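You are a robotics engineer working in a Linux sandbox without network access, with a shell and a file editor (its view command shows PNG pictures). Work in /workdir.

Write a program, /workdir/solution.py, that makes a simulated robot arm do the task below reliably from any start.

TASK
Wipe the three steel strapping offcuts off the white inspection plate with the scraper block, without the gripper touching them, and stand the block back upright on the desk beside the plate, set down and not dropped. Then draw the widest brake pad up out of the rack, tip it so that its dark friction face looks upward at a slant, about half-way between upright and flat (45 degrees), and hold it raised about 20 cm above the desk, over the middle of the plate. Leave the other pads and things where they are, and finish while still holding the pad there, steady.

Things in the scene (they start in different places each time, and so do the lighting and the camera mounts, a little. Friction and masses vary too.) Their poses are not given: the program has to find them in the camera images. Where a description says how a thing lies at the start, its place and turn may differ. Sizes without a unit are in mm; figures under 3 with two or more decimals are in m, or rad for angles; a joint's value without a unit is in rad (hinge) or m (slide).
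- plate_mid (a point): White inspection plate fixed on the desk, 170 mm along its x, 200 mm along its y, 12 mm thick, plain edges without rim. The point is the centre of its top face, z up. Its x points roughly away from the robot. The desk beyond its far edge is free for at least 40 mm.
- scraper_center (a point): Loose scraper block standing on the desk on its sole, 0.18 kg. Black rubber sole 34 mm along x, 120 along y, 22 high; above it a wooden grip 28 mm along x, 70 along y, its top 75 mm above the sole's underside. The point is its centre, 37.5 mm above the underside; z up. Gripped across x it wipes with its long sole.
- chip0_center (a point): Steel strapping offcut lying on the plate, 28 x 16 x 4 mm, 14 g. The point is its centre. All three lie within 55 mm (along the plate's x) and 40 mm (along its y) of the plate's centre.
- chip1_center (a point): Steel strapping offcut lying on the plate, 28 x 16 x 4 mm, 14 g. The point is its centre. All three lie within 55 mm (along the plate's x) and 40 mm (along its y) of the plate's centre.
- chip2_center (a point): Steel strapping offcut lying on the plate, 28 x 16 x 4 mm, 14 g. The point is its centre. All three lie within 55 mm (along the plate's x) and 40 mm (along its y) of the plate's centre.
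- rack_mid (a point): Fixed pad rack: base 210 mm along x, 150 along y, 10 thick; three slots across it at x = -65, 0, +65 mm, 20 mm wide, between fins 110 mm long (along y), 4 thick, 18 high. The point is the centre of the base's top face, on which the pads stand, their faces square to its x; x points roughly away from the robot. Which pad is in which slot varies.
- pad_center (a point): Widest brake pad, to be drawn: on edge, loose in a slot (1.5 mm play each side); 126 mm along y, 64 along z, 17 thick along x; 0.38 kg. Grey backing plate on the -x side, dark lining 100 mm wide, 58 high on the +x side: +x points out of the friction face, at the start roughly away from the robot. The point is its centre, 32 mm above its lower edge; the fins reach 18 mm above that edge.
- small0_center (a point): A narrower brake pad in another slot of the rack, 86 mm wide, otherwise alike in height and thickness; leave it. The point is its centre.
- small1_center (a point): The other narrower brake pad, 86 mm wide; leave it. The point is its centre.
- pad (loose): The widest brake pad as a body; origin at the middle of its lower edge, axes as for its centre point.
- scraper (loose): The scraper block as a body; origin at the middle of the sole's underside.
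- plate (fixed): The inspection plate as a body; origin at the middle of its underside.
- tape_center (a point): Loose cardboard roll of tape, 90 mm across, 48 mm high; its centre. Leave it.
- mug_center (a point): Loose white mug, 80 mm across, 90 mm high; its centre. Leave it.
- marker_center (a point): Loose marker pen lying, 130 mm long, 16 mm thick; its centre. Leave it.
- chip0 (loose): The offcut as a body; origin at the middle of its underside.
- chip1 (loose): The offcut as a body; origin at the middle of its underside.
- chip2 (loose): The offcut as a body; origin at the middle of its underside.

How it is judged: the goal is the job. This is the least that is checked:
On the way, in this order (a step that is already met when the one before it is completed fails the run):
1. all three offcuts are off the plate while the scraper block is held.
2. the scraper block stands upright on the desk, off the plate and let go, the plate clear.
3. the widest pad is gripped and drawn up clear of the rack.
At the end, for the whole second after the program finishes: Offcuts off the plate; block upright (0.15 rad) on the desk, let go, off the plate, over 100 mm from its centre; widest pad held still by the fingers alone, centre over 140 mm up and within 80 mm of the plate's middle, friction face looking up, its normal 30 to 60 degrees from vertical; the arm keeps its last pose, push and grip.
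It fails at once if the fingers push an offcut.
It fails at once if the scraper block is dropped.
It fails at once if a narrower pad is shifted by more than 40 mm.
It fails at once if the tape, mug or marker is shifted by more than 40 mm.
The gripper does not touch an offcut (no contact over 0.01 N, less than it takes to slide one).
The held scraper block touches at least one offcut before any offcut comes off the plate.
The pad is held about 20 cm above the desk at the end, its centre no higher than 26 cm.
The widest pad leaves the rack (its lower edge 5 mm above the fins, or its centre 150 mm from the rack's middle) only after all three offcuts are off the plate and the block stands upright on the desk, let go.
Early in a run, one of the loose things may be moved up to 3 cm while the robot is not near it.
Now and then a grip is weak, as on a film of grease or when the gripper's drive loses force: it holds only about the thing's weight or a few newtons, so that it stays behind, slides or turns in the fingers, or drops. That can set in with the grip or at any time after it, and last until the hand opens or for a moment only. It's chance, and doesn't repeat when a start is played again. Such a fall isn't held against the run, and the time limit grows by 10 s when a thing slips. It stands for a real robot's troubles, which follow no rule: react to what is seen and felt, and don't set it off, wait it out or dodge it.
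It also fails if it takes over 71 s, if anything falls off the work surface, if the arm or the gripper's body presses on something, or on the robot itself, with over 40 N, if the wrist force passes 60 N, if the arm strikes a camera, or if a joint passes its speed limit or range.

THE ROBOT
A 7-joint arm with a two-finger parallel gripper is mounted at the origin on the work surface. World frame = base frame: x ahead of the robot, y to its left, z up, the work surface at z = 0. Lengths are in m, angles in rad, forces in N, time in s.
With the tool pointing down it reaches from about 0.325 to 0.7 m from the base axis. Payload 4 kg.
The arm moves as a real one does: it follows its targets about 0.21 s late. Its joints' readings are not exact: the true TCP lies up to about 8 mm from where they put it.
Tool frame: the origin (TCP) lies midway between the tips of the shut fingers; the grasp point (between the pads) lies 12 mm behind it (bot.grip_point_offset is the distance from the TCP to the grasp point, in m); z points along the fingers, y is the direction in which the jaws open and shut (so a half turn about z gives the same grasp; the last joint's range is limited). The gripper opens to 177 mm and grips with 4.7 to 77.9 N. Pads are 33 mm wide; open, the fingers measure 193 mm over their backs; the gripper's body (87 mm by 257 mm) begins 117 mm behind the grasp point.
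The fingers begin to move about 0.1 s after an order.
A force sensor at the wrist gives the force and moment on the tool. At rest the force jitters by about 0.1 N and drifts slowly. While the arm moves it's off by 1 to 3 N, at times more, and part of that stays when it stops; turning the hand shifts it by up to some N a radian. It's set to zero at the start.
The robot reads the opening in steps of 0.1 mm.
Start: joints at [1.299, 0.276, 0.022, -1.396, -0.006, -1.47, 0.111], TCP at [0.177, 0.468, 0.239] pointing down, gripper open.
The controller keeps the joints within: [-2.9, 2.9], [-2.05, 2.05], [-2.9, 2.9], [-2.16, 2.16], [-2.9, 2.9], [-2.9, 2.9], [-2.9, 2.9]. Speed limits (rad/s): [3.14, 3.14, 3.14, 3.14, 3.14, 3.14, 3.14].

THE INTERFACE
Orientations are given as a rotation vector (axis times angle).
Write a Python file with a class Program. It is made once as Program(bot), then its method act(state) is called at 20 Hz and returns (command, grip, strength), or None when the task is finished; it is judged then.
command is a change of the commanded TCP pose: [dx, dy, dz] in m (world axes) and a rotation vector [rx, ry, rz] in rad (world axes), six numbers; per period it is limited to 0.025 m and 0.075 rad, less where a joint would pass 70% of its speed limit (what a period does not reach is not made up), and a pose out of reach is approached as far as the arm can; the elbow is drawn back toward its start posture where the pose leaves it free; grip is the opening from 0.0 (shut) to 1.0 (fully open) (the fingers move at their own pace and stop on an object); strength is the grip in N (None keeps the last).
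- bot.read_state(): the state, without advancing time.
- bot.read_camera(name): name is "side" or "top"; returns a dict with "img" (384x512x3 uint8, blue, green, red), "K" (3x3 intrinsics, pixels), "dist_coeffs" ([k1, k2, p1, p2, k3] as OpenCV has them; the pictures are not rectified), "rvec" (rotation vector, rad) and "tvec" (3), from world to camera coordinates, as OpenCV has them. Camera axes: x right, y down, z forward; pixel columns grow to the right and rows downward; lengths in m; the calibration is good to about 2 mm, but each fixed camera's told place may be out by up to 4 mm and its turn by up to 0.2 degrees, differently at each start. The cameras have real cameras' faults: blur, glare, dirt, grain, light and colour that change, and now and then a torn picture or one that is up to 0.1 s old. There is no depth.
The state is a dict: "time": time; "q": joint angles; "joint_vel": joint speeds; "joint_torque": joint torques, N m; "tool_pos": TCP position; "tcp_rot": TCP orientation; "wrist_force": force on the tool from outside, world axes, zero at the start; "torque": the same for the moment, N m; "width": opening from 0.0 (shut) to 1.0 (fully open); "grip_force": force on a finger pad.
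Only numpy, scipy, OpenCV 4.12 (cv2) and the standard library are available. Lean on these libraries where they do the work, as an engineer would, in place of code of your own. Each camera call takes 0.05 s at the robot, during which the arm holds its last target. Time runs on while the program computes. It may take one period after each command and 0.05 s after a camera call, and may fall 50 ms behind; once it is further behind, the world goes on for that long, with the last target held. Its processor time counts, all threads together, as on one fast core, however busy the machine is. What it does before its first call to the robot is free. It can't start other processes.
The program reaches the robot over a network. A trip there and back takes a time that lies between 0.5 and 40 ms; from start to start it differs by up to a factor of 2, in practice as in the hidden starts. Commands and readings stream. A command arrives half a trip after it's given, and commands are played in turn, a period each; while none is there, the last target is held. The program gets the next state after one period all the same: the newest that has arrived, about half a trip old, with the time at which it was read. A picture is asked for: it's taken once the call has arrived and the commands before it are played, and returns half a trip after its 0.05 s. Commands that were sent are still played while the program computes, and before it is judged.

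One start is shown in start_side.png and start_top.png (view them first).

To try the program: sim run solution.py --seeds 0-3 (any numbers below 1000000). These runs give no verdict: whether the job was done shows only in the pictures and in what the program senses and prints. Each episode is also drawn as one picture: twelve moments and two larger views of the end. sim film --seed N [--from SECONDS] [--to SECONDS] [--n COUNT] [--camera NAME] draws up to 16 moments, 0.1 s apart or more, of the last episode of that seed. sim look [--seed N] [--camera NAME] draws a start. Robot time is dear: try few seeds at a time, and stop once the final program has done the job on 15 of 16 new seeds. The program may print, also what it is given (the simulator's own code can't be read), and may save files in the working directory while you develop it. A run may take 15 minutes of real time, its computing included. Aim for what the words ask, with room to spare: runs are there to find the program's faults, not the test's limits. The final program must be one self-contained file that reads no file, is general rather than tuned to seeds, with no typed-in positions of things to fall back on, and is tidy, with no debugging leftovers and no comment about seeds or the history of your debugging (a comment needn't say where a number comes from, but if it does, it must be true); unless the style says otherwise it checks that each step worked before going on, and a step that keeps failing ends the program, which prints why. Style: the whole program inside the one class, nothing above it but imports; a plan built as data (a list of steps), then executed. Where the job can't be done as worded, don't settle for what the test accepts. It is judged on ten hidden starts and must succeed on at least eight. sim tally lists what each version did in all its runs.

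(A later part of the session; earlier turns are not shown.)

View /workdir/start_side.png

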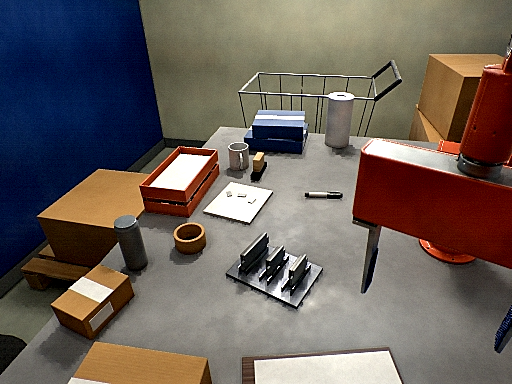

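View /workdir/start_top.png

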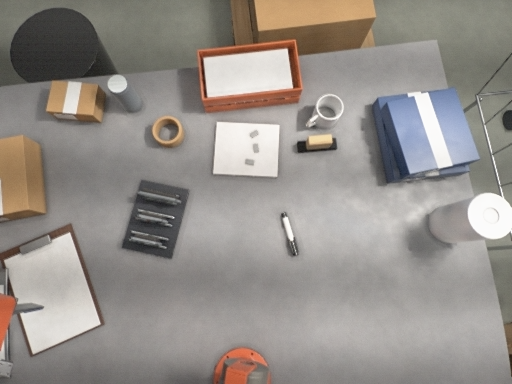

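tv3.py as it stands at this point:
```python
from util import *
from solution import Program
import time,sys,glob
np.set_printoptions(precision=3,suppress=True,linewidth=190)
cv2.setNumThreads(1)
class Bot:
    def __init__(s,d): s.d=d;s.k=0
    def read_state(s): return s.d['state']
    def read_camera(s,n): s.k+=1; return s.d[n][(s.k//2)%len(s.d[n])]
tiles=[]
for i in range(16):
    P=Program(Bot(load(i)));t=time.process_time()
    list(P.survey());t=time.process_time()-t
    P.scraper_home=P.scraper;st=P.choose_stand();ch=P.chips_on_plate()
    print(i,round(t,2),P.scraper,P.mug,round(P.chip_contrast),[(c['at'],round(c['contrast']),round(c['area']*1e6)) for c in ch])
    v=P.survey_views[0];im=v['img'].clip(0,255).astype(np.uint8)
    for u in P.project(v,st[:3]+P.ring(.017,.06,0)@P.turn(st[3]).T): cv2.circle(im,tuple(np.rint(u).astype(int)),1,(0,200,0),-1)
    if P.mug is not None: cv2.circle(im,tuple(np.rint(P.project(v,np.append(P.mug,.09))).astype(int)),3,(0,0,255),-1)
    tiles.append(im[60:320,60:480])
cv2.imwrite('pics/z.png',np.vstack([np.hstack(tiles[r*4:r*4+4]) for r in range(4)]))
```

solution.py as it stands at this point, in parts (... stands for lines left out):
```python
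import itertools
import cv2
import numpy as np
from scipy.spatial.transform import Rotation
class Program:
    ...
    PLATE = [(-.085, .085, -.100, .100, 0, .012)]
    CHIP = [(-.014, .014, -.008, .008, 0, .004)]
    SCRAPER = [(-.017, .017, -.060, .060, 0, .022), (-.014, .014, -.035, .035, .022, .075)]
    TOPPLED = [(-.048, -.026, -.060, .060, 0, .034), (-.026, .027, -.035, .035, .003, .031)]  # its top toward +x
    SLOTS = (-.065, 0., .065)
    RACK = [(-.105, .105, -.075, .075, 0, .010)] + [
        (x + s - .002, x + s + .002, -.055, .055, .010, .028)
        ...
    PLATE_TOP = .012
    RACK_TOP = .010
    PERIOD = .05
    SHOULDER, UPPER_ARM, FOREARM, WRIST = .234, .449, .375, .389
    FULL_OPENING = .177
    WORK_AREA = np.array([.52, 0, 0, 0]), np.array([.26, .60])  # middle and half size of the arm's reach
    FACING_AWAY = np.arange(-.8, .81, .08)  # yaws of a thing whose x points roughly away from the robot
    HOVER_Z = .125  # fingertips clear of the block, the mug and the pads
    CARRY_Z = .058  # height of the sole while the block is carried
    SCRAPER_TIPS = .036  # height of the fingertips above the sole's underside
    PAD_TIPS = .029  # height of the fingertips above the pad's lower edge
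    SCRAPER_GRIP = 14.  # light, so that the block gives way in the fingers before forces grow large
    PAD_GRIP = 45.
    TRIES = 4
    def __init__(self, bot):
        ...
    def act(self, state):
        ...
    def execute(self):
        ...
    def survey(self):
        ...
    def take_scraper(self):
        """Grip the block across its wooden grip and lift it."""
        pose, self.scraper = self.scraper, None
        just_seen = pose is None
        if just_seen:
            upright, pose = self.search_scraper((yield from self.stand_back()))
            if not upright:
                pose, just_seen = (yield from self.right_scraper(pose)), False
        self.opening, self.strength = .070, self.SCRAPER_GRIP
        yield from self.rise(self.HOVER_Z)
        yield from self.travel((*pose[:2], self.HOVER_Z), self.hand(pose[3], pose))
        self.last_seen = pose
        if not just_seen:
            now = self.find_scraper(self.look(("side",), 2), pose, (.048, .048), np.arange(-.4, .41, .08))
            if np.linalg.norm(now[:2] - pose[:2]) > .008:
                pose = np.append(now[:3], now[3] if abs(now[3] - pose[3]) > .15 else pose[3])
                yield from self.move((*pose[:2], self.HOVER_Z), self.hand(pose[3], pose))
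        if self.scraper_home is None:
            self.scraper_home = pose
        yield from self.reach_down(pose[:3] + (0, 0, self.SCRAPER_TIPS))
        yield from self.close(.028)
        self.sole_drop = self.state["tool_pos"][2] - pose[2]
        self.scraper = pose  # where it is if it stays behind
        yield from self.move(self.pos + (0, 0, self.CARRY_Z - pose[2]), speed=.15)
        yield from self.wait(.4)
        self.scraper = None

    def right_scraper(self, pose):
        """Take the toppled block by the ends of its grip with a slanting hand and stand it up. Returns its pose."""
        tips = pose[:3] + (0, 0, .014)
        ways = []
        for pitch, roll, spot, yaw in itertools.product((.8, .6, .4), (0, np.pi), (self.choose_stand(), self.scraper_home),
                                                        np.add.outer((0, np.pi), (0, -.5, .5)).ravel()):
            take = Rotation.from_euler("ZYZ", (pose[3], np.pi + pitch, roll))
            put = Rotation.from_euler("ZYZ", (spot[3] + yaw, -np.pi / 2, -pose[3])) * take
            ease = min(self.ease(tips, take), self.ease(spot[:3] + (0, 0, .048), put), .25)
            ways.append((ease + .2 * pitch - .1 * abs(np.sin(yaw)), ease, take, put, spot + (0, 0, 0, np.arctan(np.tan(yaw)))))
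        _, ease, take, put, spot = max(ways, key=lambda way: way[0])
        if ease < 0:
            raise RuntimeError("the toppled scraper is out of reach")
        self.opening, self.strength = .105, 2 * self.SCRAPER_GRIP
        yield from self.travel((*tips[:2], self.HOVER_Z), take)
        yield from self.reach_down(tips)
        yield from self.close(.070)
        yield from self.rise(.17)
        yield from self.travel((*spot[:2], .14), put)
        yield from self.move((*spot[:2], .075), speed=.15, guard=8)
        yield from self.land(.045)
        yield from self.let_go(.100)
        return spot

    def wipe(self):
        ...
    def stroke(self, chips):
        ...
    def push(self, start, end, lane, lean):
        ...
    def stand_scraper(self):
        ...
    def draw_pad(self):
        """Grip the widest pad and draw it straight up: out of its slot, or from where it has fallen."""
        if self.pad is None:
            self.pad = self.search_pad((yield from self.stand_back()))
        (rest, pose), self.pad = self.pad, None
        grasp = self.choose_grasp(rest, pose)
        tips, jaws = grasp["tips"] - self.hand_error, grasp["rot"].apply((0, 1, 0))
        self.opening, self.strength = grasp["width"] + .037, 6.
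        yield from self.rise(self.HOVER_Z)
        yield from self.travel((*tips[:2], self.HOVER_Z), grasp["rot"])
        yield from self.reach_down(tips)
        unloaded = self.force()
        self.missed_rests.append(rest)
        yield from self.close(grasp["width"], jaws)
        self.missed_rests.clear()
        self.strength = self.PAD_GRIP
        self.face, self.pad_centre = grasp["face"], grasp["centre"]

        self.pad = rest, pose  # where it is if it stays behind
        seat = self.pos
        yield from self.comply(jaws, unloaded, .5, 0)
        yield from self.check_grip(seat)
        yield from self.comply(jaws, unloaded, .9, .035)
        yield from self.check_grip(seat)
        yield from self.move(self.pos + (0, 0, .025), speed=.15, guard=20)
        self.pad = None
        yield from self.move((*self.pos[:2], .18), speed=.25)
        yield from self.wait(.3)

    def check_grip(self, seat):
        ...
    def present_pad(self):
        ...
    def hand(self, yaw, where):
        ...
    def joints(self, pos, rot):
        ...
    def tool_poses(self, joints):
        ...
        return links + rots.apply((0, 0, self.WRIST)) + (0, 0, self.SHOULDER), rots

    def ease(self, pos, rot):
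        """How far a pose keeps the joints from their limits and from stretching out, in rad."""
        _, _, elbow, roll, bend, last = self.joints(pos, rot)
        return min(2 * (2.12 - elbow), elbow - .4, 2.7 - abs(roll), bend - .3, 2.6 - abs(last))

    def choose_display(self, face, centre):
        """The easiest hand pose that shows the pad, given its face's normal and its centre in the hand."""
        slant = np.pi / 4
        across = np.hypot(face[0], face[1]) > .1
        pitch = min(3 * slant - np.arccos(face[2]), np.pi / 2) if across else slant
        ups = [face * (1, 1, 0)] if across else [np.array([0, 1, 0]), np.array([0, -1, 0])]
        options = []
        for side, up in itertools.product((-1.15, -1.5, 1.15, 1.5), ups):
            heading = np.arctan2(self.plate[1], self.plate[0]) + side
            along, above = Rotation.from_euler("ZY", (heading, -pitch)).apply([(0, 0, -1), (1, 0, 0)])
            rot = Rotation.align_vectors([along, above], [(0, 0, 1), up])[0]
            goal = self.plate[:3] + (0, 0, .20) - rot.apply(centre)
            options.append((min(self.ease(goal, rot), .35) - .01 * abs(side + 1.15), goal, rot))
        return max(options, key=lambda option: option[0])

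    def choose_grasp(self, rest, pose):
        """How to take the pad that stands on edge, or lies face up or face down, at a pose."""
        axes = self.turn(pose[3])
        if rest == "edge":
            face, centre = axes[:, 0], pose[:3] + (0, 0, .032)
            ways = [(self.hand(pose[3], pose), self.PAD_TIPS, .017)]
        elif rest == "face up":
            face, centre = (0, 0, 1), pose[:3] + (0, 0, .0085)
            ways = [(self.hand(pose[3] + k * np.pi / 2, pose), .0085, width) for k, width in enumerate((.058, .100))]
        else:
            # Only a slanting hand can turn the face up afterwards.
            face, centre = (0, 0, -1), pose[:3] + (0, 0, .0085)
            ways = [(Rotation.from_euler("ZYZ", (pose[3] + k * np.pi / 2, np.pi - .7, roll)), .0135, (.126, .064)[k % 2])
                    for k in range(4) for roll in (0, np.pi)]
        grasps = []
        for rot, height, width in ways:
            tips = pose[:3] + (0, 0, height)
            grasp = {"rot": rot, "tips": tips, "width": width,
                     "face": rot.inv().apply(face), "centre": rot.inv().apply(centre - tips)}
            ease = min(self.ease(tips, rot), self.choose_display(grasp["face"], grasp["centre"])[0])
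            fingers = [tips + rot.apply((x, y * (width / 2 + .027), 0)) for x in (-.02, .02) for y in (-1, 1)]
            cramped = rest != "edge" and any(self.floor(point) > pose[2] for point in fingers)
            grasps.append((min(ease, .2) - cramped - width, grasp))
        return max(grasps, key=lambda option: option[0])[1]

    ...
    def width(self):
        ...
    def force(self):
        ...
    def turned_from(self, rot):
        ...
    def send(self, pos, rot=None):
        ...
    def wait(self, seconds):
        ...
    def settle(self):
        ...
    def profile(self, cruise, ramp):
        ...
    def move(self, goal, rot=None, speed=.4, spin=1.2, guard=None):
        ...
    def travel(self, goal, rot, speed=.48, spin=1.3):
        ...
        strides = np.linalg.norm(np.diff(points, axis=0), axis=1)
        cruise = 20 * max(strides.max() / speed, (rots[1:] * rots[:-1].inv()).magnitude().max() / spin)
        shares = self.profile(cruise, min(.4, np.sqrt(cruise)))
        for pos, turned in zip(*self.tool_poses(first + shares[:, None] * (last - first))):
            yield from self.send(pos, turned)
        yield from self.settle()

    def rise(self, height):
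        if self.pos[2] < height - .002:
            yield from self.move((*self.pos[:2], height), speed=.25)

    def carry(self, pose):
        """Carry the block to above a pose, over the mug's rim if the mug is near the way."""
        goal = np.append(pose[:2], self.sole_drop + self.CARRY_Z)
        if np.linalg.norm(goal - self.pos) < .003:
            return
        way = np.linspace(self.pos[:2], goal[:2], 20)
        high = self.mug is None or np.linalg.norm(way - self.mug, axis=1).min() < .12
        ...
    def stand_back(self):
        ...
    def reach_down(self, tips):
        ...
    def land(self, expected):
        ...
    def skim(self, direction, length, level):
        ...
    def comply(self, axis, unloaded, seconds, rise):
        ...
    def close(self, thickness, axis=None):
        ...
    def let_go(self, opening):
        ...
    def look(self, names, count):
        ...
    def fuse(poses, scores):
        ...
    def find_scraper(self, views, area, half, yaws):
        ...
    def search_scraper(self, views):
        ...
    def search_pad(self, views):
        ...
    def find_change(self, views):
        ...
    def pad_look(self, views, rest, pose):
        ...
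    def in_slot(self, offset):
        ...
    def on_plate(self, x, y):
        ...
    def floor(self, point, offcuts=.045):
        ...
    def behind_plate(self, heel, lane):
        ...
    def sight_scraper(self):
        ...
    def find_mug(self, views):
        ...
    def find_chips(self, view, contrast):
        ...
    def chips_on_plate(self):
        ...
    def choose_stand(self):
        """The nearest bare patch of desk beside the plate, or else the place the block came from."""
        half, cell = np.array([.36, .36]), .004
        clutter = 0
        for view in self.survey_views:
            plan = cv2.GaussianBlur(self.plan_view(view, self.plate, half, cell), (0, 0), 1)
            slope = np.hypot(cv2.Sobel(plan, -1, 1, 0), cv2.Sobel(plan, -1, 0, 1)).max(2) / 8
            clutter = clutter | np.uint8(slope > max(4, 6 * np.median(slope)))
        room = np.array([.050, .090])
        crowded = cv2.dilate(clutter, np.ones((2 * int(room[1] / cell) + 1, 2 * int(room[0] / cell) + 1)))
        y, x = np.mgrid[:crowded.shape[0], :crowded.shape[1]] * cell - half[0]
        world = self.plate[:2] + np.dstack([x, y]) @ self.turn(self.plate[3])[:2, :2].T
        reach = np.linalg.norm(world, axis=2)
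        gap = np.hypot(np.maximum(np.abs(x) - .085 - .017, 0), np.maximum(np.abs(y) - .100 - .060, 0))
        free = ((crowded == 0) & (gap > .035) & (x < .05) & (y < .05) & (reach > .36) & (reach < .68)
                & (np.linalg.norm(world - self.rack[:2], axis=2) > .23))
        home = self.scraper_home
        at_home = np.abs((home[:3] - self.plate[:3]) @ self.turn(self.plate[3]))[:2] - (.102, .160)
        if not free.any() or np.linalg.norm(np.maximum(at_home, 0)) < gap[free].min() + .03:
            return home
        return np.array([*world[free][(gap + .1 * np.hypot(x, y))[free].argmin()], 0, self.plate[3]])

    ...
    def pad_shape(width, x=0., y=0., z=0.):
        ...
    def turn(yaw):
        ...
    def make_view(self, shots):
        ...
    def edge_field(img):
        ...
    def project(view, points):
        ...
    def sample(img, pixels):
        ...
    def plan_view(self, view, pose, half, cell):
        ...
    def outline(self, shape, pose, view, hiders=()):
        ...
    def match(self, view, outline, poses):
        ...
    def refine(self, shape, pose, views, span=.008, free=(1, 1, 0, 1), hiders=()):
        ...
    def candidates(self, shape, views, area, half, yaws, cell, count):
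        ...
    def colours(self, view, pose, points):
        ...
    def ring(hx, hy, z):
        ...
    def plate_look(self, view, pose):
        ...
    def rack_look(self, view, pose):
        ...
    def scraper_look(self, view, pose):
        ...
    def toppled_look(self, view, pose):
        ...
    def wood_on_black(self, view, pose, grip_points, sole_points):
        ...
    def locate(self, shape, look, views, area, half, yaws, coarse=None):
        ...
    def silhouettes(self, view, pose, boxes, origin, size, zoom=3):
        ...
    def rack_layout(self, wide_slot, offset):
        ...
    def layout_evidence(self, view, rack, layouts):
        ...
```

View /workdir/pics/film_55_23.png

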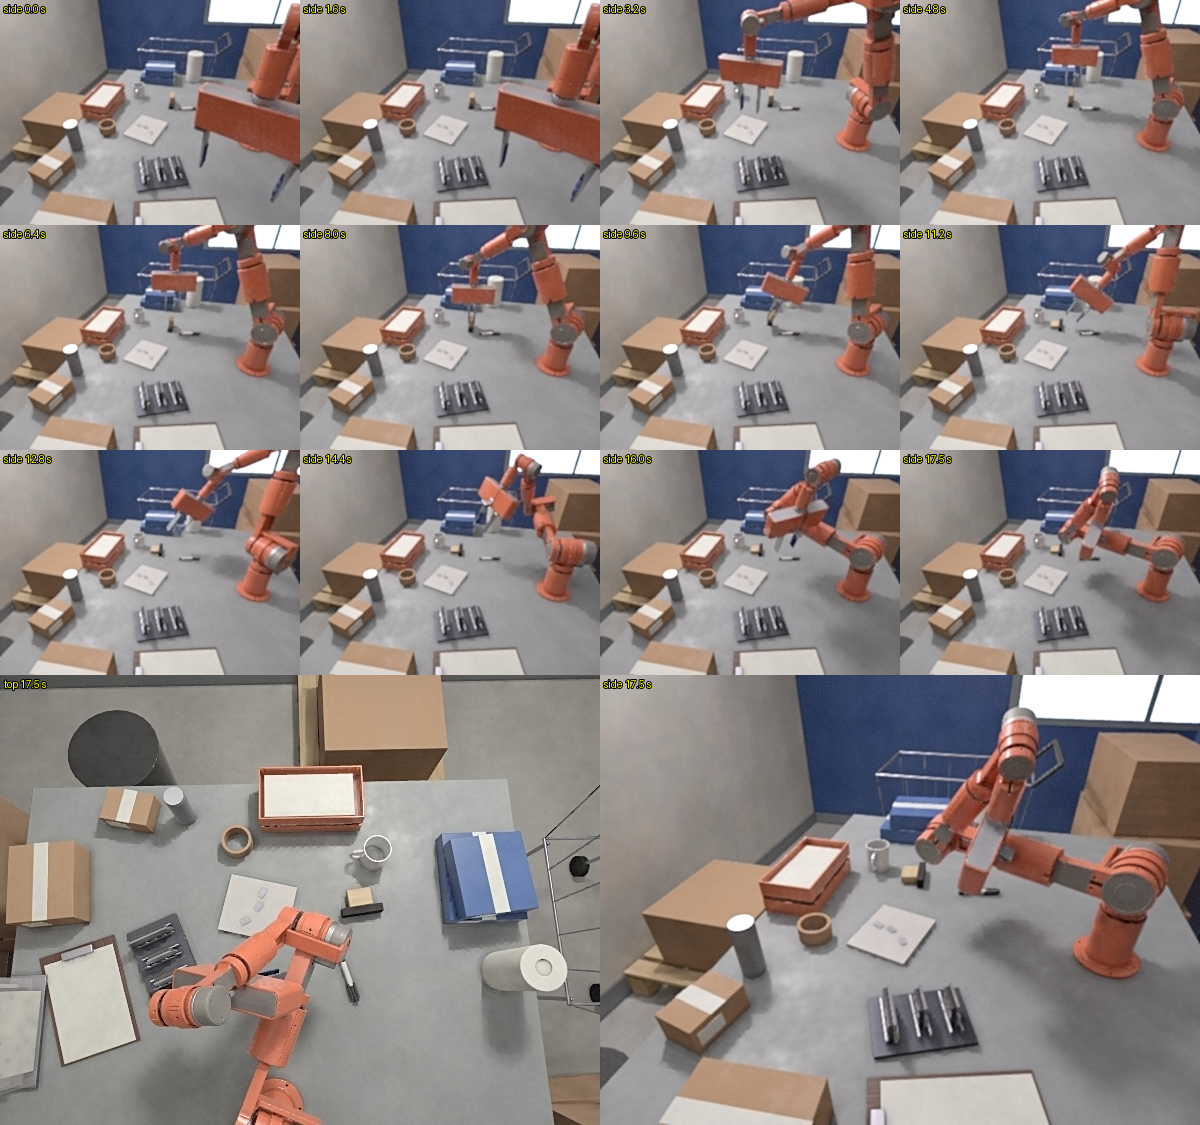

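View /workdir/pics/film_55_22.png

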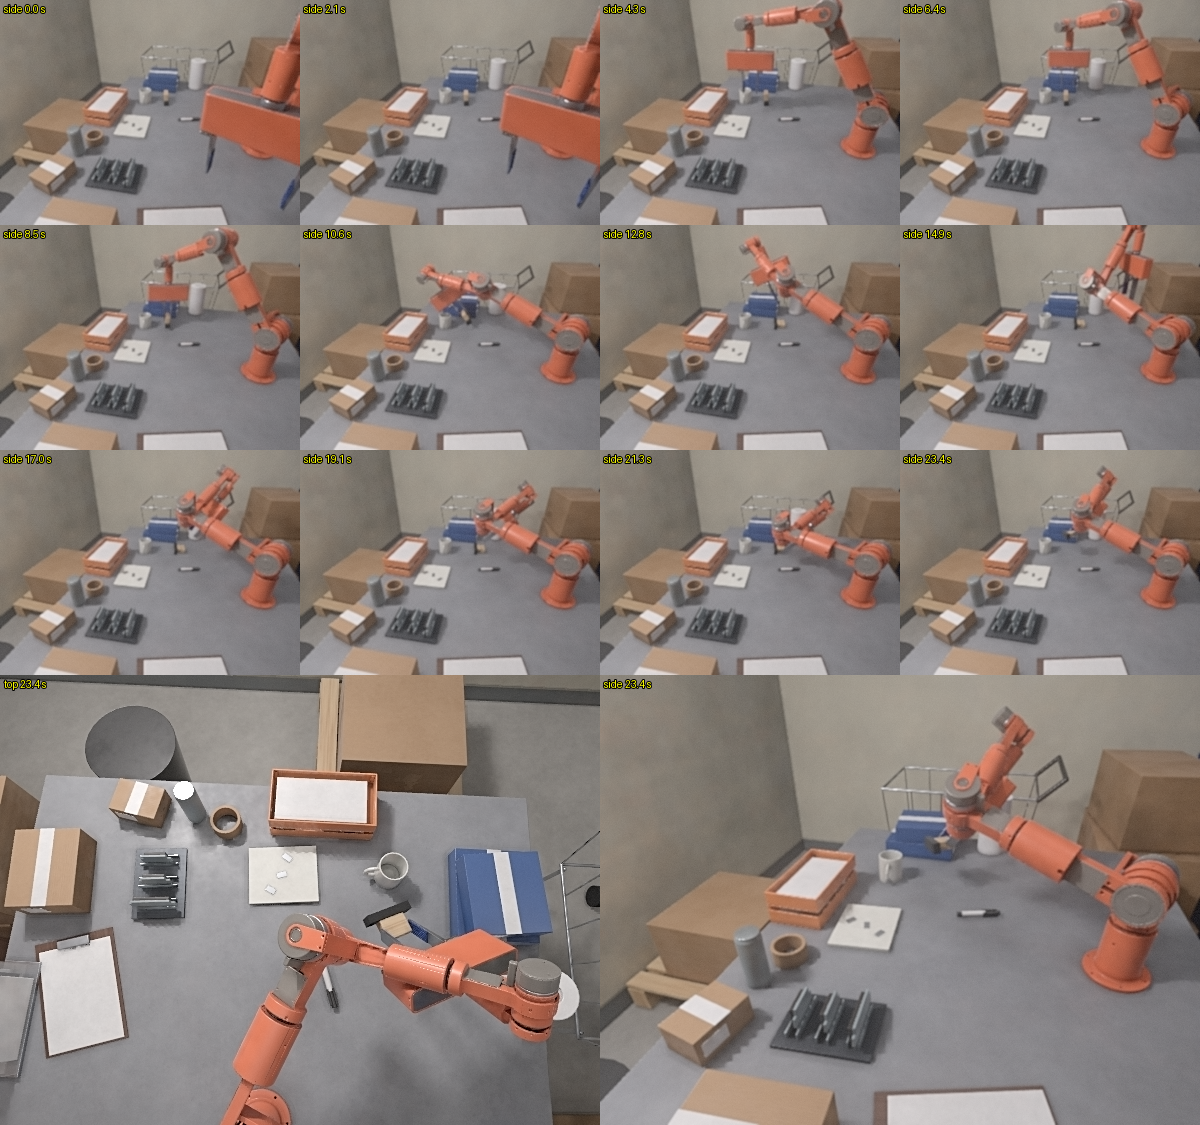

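```bash
cd /workdir; cat > e6.py <<'E'
exec(open('ed.py').read())
rep('''    def choose_display(''','''    def above(self, point, height):
        """The place over a point at a height, or as high as the upright hand gets there with the elbow bent."""
        stretch = self.UPPER_ARM + self.FOREARM - .018
        ceiling = self.SHOULDER - self.WRIST + np.sqrt(max(stretch ** 2 - point[0] ** 2 - point[1] ** 2, 0))
        return np.array([*point[:2], min(height, max(ceiling, .10))])

    def choose_display(''')
func('rise','''
    def rise(self, height):
        goal = self.above(self.pos, height)
        if self.pos[2] < goal[2] - .002:
            yield from self.move(goal, speed=.25)
''')
rep("self.travel((*pose[:2], self.HOVER_Z),","self.travel(self.above(pose, self.HOVER_Z),")
rep("self.move((*pose[:2], self.HOVER_Z),","self.move(self.above(pose, self.HOVER_Z),")
rep('''self.travel((*tips[:2], self.HOVER_Z), grasp["rot"])''','''self.travel(self.above(tips, self.HOVER_Z), grasp["rot"])''')
rep('''        yield from self.move((*self.pos[:2], .18), speed=.25)
''','''        yield from self.rise(.18)
        if self.pos[2] < .17:
            yield from self.move((*self.pos[:2] * .94, .18), speed=.15)
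''')
rep('''            ease = min(self.ease(tips, rot), self.choose_display(grasp["face"], grasp["centre"])[0])
''','''            ease = min(self.ease(tips, rot), self.ease(tips + (0, 0, .09), rot) + .15,
                       self.choose_display(grasp["face"], grasp["centre"])[0])
''')
rep('''            grasps.append((min(ease, .2) - cramped - width, grasp))
''','''            if ease > -.05 or rest == "edge":
                grasps.append((min(ease, .2) - cramped - width, grasp))
        if not grasps:
            raise RuntimeError("the fallen pad is out of reach")
''')
i=s.index("        ways = []\n        for pitch");j=s.index("        _, ease, take")
s=s[:i]+'''        spots, ways = (self.choose_stand(), self.scraper_home), []
        for pitch, roll, spot, askew, flip in itertools.product((.8, .6, .4), (0, np.pi), spots, (0, -.5, .5), (0, np.pi)):
            take = Rotation.from_euler("ZYZ", (pose[3], np.pi + pitch, roll))
            put = Rotation.from_euler("ZYZ", (spot[3] + askew + flip, -np.pi / 2, -pose[3])) * take
            ease = min(.25, *(self.ease(point[:3] + (0, 0, z), rot)
                              for point, rot in ((pose, take), (spot, put)) for z in (.03, .15)))
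            ways.append((ease + .2 * pitch - .1 * abs(askew), ease, take, put, spot + (0, 0, 0, askew)))
'''+s[j:]
rep("yield from self.rise(.17)","yield from self.rise(.15)")
rep("yield from self.land(.045)","yield from self.land(.047)")
rep("(reach > .36)","(reach > .375)")
save()
E
python3 e6.py; sed -i "s/,round(c\['area'\]\*1e6))/)/" tv3.py; OMP_NUM_THREADS=1 python3 tv3.py | cut -c1-60 | head -16
cat > drop2.txt <<'E'

Base2=Program
class Program(Base2):
    once=False
    def stroke(s,chips):
        if not s.once:
            s.once=True
            sg=-1 if s.plate[0]>.58 else 1
            yield from s.move((*s.pos[:2],.037),speed=.1)
            yield from s.wait(.4)
            s.opening=.15;s.held_width=None
            yield from s.wait(.4)
            yield from s.move((*s.pos[:2],.062),speed=.1)
            yield from s.move(s.pos+s.turn(s.scraper_home[3])@(sg*.10,0,0),speed=.12)
            yield from s.wait(.4)
            raise RuntimeError('forced')
        yield from super().stroke(chips)
E
cat solution.py tail.txt drop2.txt > dev2.py; sim run dev2.py --seeds 22-25 | grep -v  -e printed -e sight -e skim -e ' 0.0 sc'
```

```text
0 1.03 [ 0.4   -0.461  0.    -0.099] [ 0.678 -0.308] 164 [(a
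1 0.96 [ 0.618 -0.31   0.     0.308] [ 0.734 -0.344] 171 [(a
2 0.95 [ 0.394 -0.362  0.     0.001] [ 0.742 -0.36 ] 183 [(a
3 0.96 [ 0.422 -0.441  0.    -0.126] [ 0.682 -0.348] 175 [(a
4 0.97 [ 0.551 -0.373  0.    -0.36 ] [ 0.706 -0.352] 113 [(a
5 0.95 [ 0.471 -0.301  0.     0.037] [ 0.662 -0.352] 150 [(a
6 0.97 [ 0.405 -0.293  0.    -0.214] [ 0.722 -0.324] 109 [(a
7 1.0 [ 0.601 -0.332  0.     0.374] [ 0.702 -0.332] 121 [(ar
8 0.97 [ 0.422 -0.449  0.    -0.293] [ 0.69  -0.296] 112 [(a
9 0.99 [ 0.4   -0.47   0.    -0.309] [ 0.718 -0.32 ] 134 [(a
10 0.96 [ 0.43  -0.285  0.     0.056] [ 0.71 -0.36] 105 [(ar
11 0.98 [ 0.421 -0.268  0.     0.021] [ 0.682 -0.36 ] 157 [(
12 1.01 [ 0.518 -0.362  0.    -0.042] [ 0.706 -0.312] 105 [(
13 0.99 [ 0.447 -0.306  0.    -0.173] [ 0.69  -0.356] 157 [(
14 1.0 [ 0.386 -0.29   0.     0.087] [ 0.67  -0.368] 87 [(ar
15 0.96 [ 0.483 -0.281  0.     0.563] [ 0.674 -0.324] 105 [(
seed 22: ran (90.9 s, 1.6 s of it while the program computed)
  peaks (forces smoothed over 0.04 s; joint_speed as a share of its limit): {'wrist_N': 15.38, 'joint_speed': 0.45}
    log 347692
      0.0 plate [ 0.6604 -0.0161  0.      0.0918] rack [0.6135 0.3388 0.     0.078 ] -0.065 scr [ 0.5351 -0.3564  0.      0.2443]
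      5.8 scores [1.97]
      5.8 scraper [ 0.5361 -0.3585  0.      0.2364]
      8.1 closed 0.0281 [ 0.4 -0.8  2.1]
      9.0 chips [([-0.003, 0.001], 139), ([0.054, -0.015], 139), ([-0.048, 0.034], 125)]
    12.7 s: 'wipe' failed: forced
      16.2 scores [0.58 1.41]
      16.2 scores [2.12 1.94]
      16.2 search (False, array([ 0.4515, -0.374 ,  0.    ,  3.3748]))
      23.5 closed 0.07 [-0.6  2.  -0.5]
      29.9 land 12.1
      36.3 scores [1.97]
      36.3 scraper [ 0.5257 -0.3701  0.      0.2207]
      39.4 closed 0.0281 [ 0.6 -1.1  0.3]
    40.0 s: 'take scraper' failed: it slipped out of the fingers
      40.6 scores [1.93]
      40.6 scraper [ 0.5198 -0.3715  0.      0.2472]
      42.9 closed 0.0279 [ 0.4 -0.7  0.8]
      43.9 chips [([0.056, -0.016], 139), ([-0.003, 0.001], 139), ([-0.048, 0.034], 126)]
      46.2 push [-0.068  0.101  0.009  0.   ]
      47.7 land 5.2
      50.6 land 4.3
      51.8 scores [1.83]
      51.8 scraper [ 0.5083 -0.0301  0.      0.2095]
    51.8 s: 'wipe' failed: the block has slid
      52.9 scores [1.84]
      52.9 scraper [ 0.5068 -0.0295  0.      0.1717]
      54.9 closed 0.0279 [ 0.5 -0.9  0.5]
      55.8 chips [([0.054, -0.014], 142), ([-0.003, 0.001], 139), ([-0.048, 0.034], 126), ([0.062, -0.031], 64)]
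      56.9 push [-0.068  0.101  0.001  0.   ]
      59.1 land -0.2
      65.4 chips [([0.074, -0.015], 112)]
      66.7 push [-0.048  0.101 -0.015  0.   ]
      69.0 land -0.3
      75.0 chips []
      77.5 land 0.0
      78.8 scores [1.86]
      78.8 scraper [ 0.5087 -0.0334  0.      0.214 ]
      82.3 closed 0.0169 [-1.7 -0.9  2.4]
    89.6 s: done
    end [ 0.6612 -0.018   0.1964] [ 0.6644  0.6741 -0.3373 -1.3834 -0.6281 -1.1911  0.2636] [-0.2556  0.0896 -4.7207] [1.5079 0.6803 0.0068] 0.016833957158962798
seed 23: ran (66.46 s, 1.57 s of it while the program computed)
  peaks (forces smoothed over 0.04 s; joint_speed as a share of its limit): {'wrist_N': 9.25, 'joint_speed': 0.39}
    log 266522
      0.0 plate [ 0.5472  0.0401  0.     -0.2324] rack [0.4122 0.3076 0.     0.4003] 0.065 scr [ 0.456  -0.2483  0.      0.1381]
      5.7 scores [1.9]
      5.7 scraper [ 0.4663 -0.2709  0.      0.1057]
      7.9 closed 0.028 [-1.   1.8  2.4]
      8.8 chips [([0.043, 0.001], 102), ([0.005, -0.002], 100), ([-0.048, 0.034], 87)]
    12.4 s: 'wipe' failed: forced
      16.0 scores [0.97 0.63]
      16.0 scores [1.98 2.08]
      16.0 search (False, array([ 0.5417, -0.2587,  0.    ,  0.1436]))
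      22.0 closed 0.0702 [-1.  -2.5  0.7]
      29.3 land -1.2
      33.8 scores [1.97]
      33.8 scraper [ 0.4683 -0.2775  0.      0.609 ]
      35.7 closed 0.028 [-4.2 -3.2  2.2]
      36.7 chips [([0.042, 0.001], 101), ([0.005, -0.002], 100), ([-0.052, 0.035], 84)]
      40.8 push [-0.066  0.101  0.017  0.   ]
      42.9 land 0.4
      49.5 chips []
      51.9 land 0.5
      53.1 scores [1.93]
      53.1 scraper [ 0.3741 -0.0367  0.     -0.2093]
      57.6 closed 0.0173 [2.6 5.1 1.4]
    65.1 s: done
    end [0.547  0.0378 0.1973] [ 0.9284  0.4686 -0.3576 -1.7175 -0.6818 -1.1768  0.4392] [-0.7411 -2.2862 -1.8781] [1.382  0.8126 0.0394] 0.016833957158962798
seed 24: ran (24.47 s, 3.54 s of it while the program computed)
  peaks (forces smoothed over 0.04 s; joint_speed as a share of its limit): {'wrist_N': 4.74, 'joint_speed': 0.34}
    log 949006
      0.0 plate [ 0.5945 -0.1556  0.      0.0015] rack [ 0.4875  0.1894  0.     -0.0946] 0.065 scr [ 0.4027 -0.2977  0.     -0.2303]
      5.8 scores [1.93]
      5.8 scraper [ 0.3928 -0.3295  0.     -0.2258]
      8.0 closed 0.028 [ 0.2 -0.3  2.7]
      8.9 chips [([0.005, 0.023], 146), ([-0.046, 0.003], 143), ([0.053, -0.038], 133)]
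    12.6 s: 'wipe' failed: forced
      15.8 scores [1.5  1.31]
      15.8 scores [2.24 1.95]
      15.8 search (False, array([ 0.3132, -0.3057,  0.    ,  2.9128]))
    15.8 s: 'take scraper' failed: the toppled scraper is out of reach
      18.4 scores [1.51 1.31]
      18.4 scores [2.24 1.95]
      18.4 search (False, array([ 0.3132, -0.3057,  0.    ,  2.9128]))
    18.4 s: 'take scraper' failed: the toppled scraper is out of reach
      20.2 scores [1.51 1.32]
      20.2 scores [2.24 1.95]
      20.2 search (False, array([ 0.3132, -0.3057,  0.    ,  2.9123]))
    20.2 s: 'take scraper' failed: the toppled scraper is out of reach
      22.0 scores [1.51 1.31]
      22.0 scores [2.24 1.95]
      22.0 search (False, array([ 0.3132, -0.3057,  0.    ,  2.9123]))
    22.0 s: 'take scraper' failed: the toppled scraper is out of reach
    giving up: 'take scraper' keeps failing
    end [ 0.1716 -0.3834  0.24  ] [-0.9455  0.1147 -0.0878 -1.594   0.0101 -1.4333 -1.4548] [ 0.4009  0.9942 -0.1916] [ 0.0112 -0.0166 -0.0227] 0.1769840360766629
seed 25: ran (71.33 s, 1.6 s of it while the program computed)
  peaks (forces smoothed over 0.04 s; joint_speed as a share of its limit): {'wrist_N': 9.91, 'joint_speed': 0.38}
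    log 251027
      0.0 plate [ 0.6427 -0.1451  0.     -0.075 ] rack [0.5046 0.1868 0.     0.1089] 0.065 scr [ 0.4524 -0.4092  0.     -0.4328]
      6.3 scores [1.88]
      6.3 scraper [ 0.4508 -0.4118  0.     -0.4084]
      8.3 closed 0.0281 [0.  0.3 3.4]
      9.2 chips [([0.045, 0.026], 138), ([-0.056, -0.023], 121), ([-0.006, -0.018], 98)]
    12.8 s: 'wipe' failed: forced
      15.9 scores [0.71 0.37]
      15.9 scores [2.1  1.83]
      15.9 search (False, array([ 0.3754, -0.3728,  0.    ,  2.7132]))
      21.9 closed 0.0701 [-0.2  0.6  0.4]
      28.0 land 11.2
      34.3 scores [1.9]
      34.3 scraper [ 0.4457 -0.4199  0.      0.0111]
      37.4 closed 0.0279 [ 0.1 -0.6  2.5]
      38.3 chips [([0.045, 0.025], 134), ([-0.056, -0.024], 121), ([-0.006, -0.018], 97)]
      40.4 push [-0.076 -0.036  0.001  0.35 ]
      44.0 land -0.3
      46.4 push [-0.046  0.101  0.001  0.   ]
      49.2 land -0.2
      55.2 chips []
      57.6 land 0.1
      58.8 scores [1.81]
      58.8 scraper [ 0.4919 -0.0891  0.     -0.0531]
      62.5 closed 0.0169 [0.1 0.6 1.8]
    70.0 s: done
    end [ 0.6431 -0.1472  0.1979] [ 0.4757  0.6736 -0.3498 -1.3844 -0.6203 -1.1896  0.2589] [-0.1108  0.3091 -4.5461] [1.5602 0.339  0.0026] 0.016833957158962798
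seed 22 drawn, picture: /workdir/pics/film_59_22.png
seed 23 drawn, picture: /workdir/pics/film_59_23.png
seed 24 drawn, picture: /workdir/pics/film_59_24.png
seed 25 drawn, picture: /workdir/pics/film_59_25.png
4 run
```

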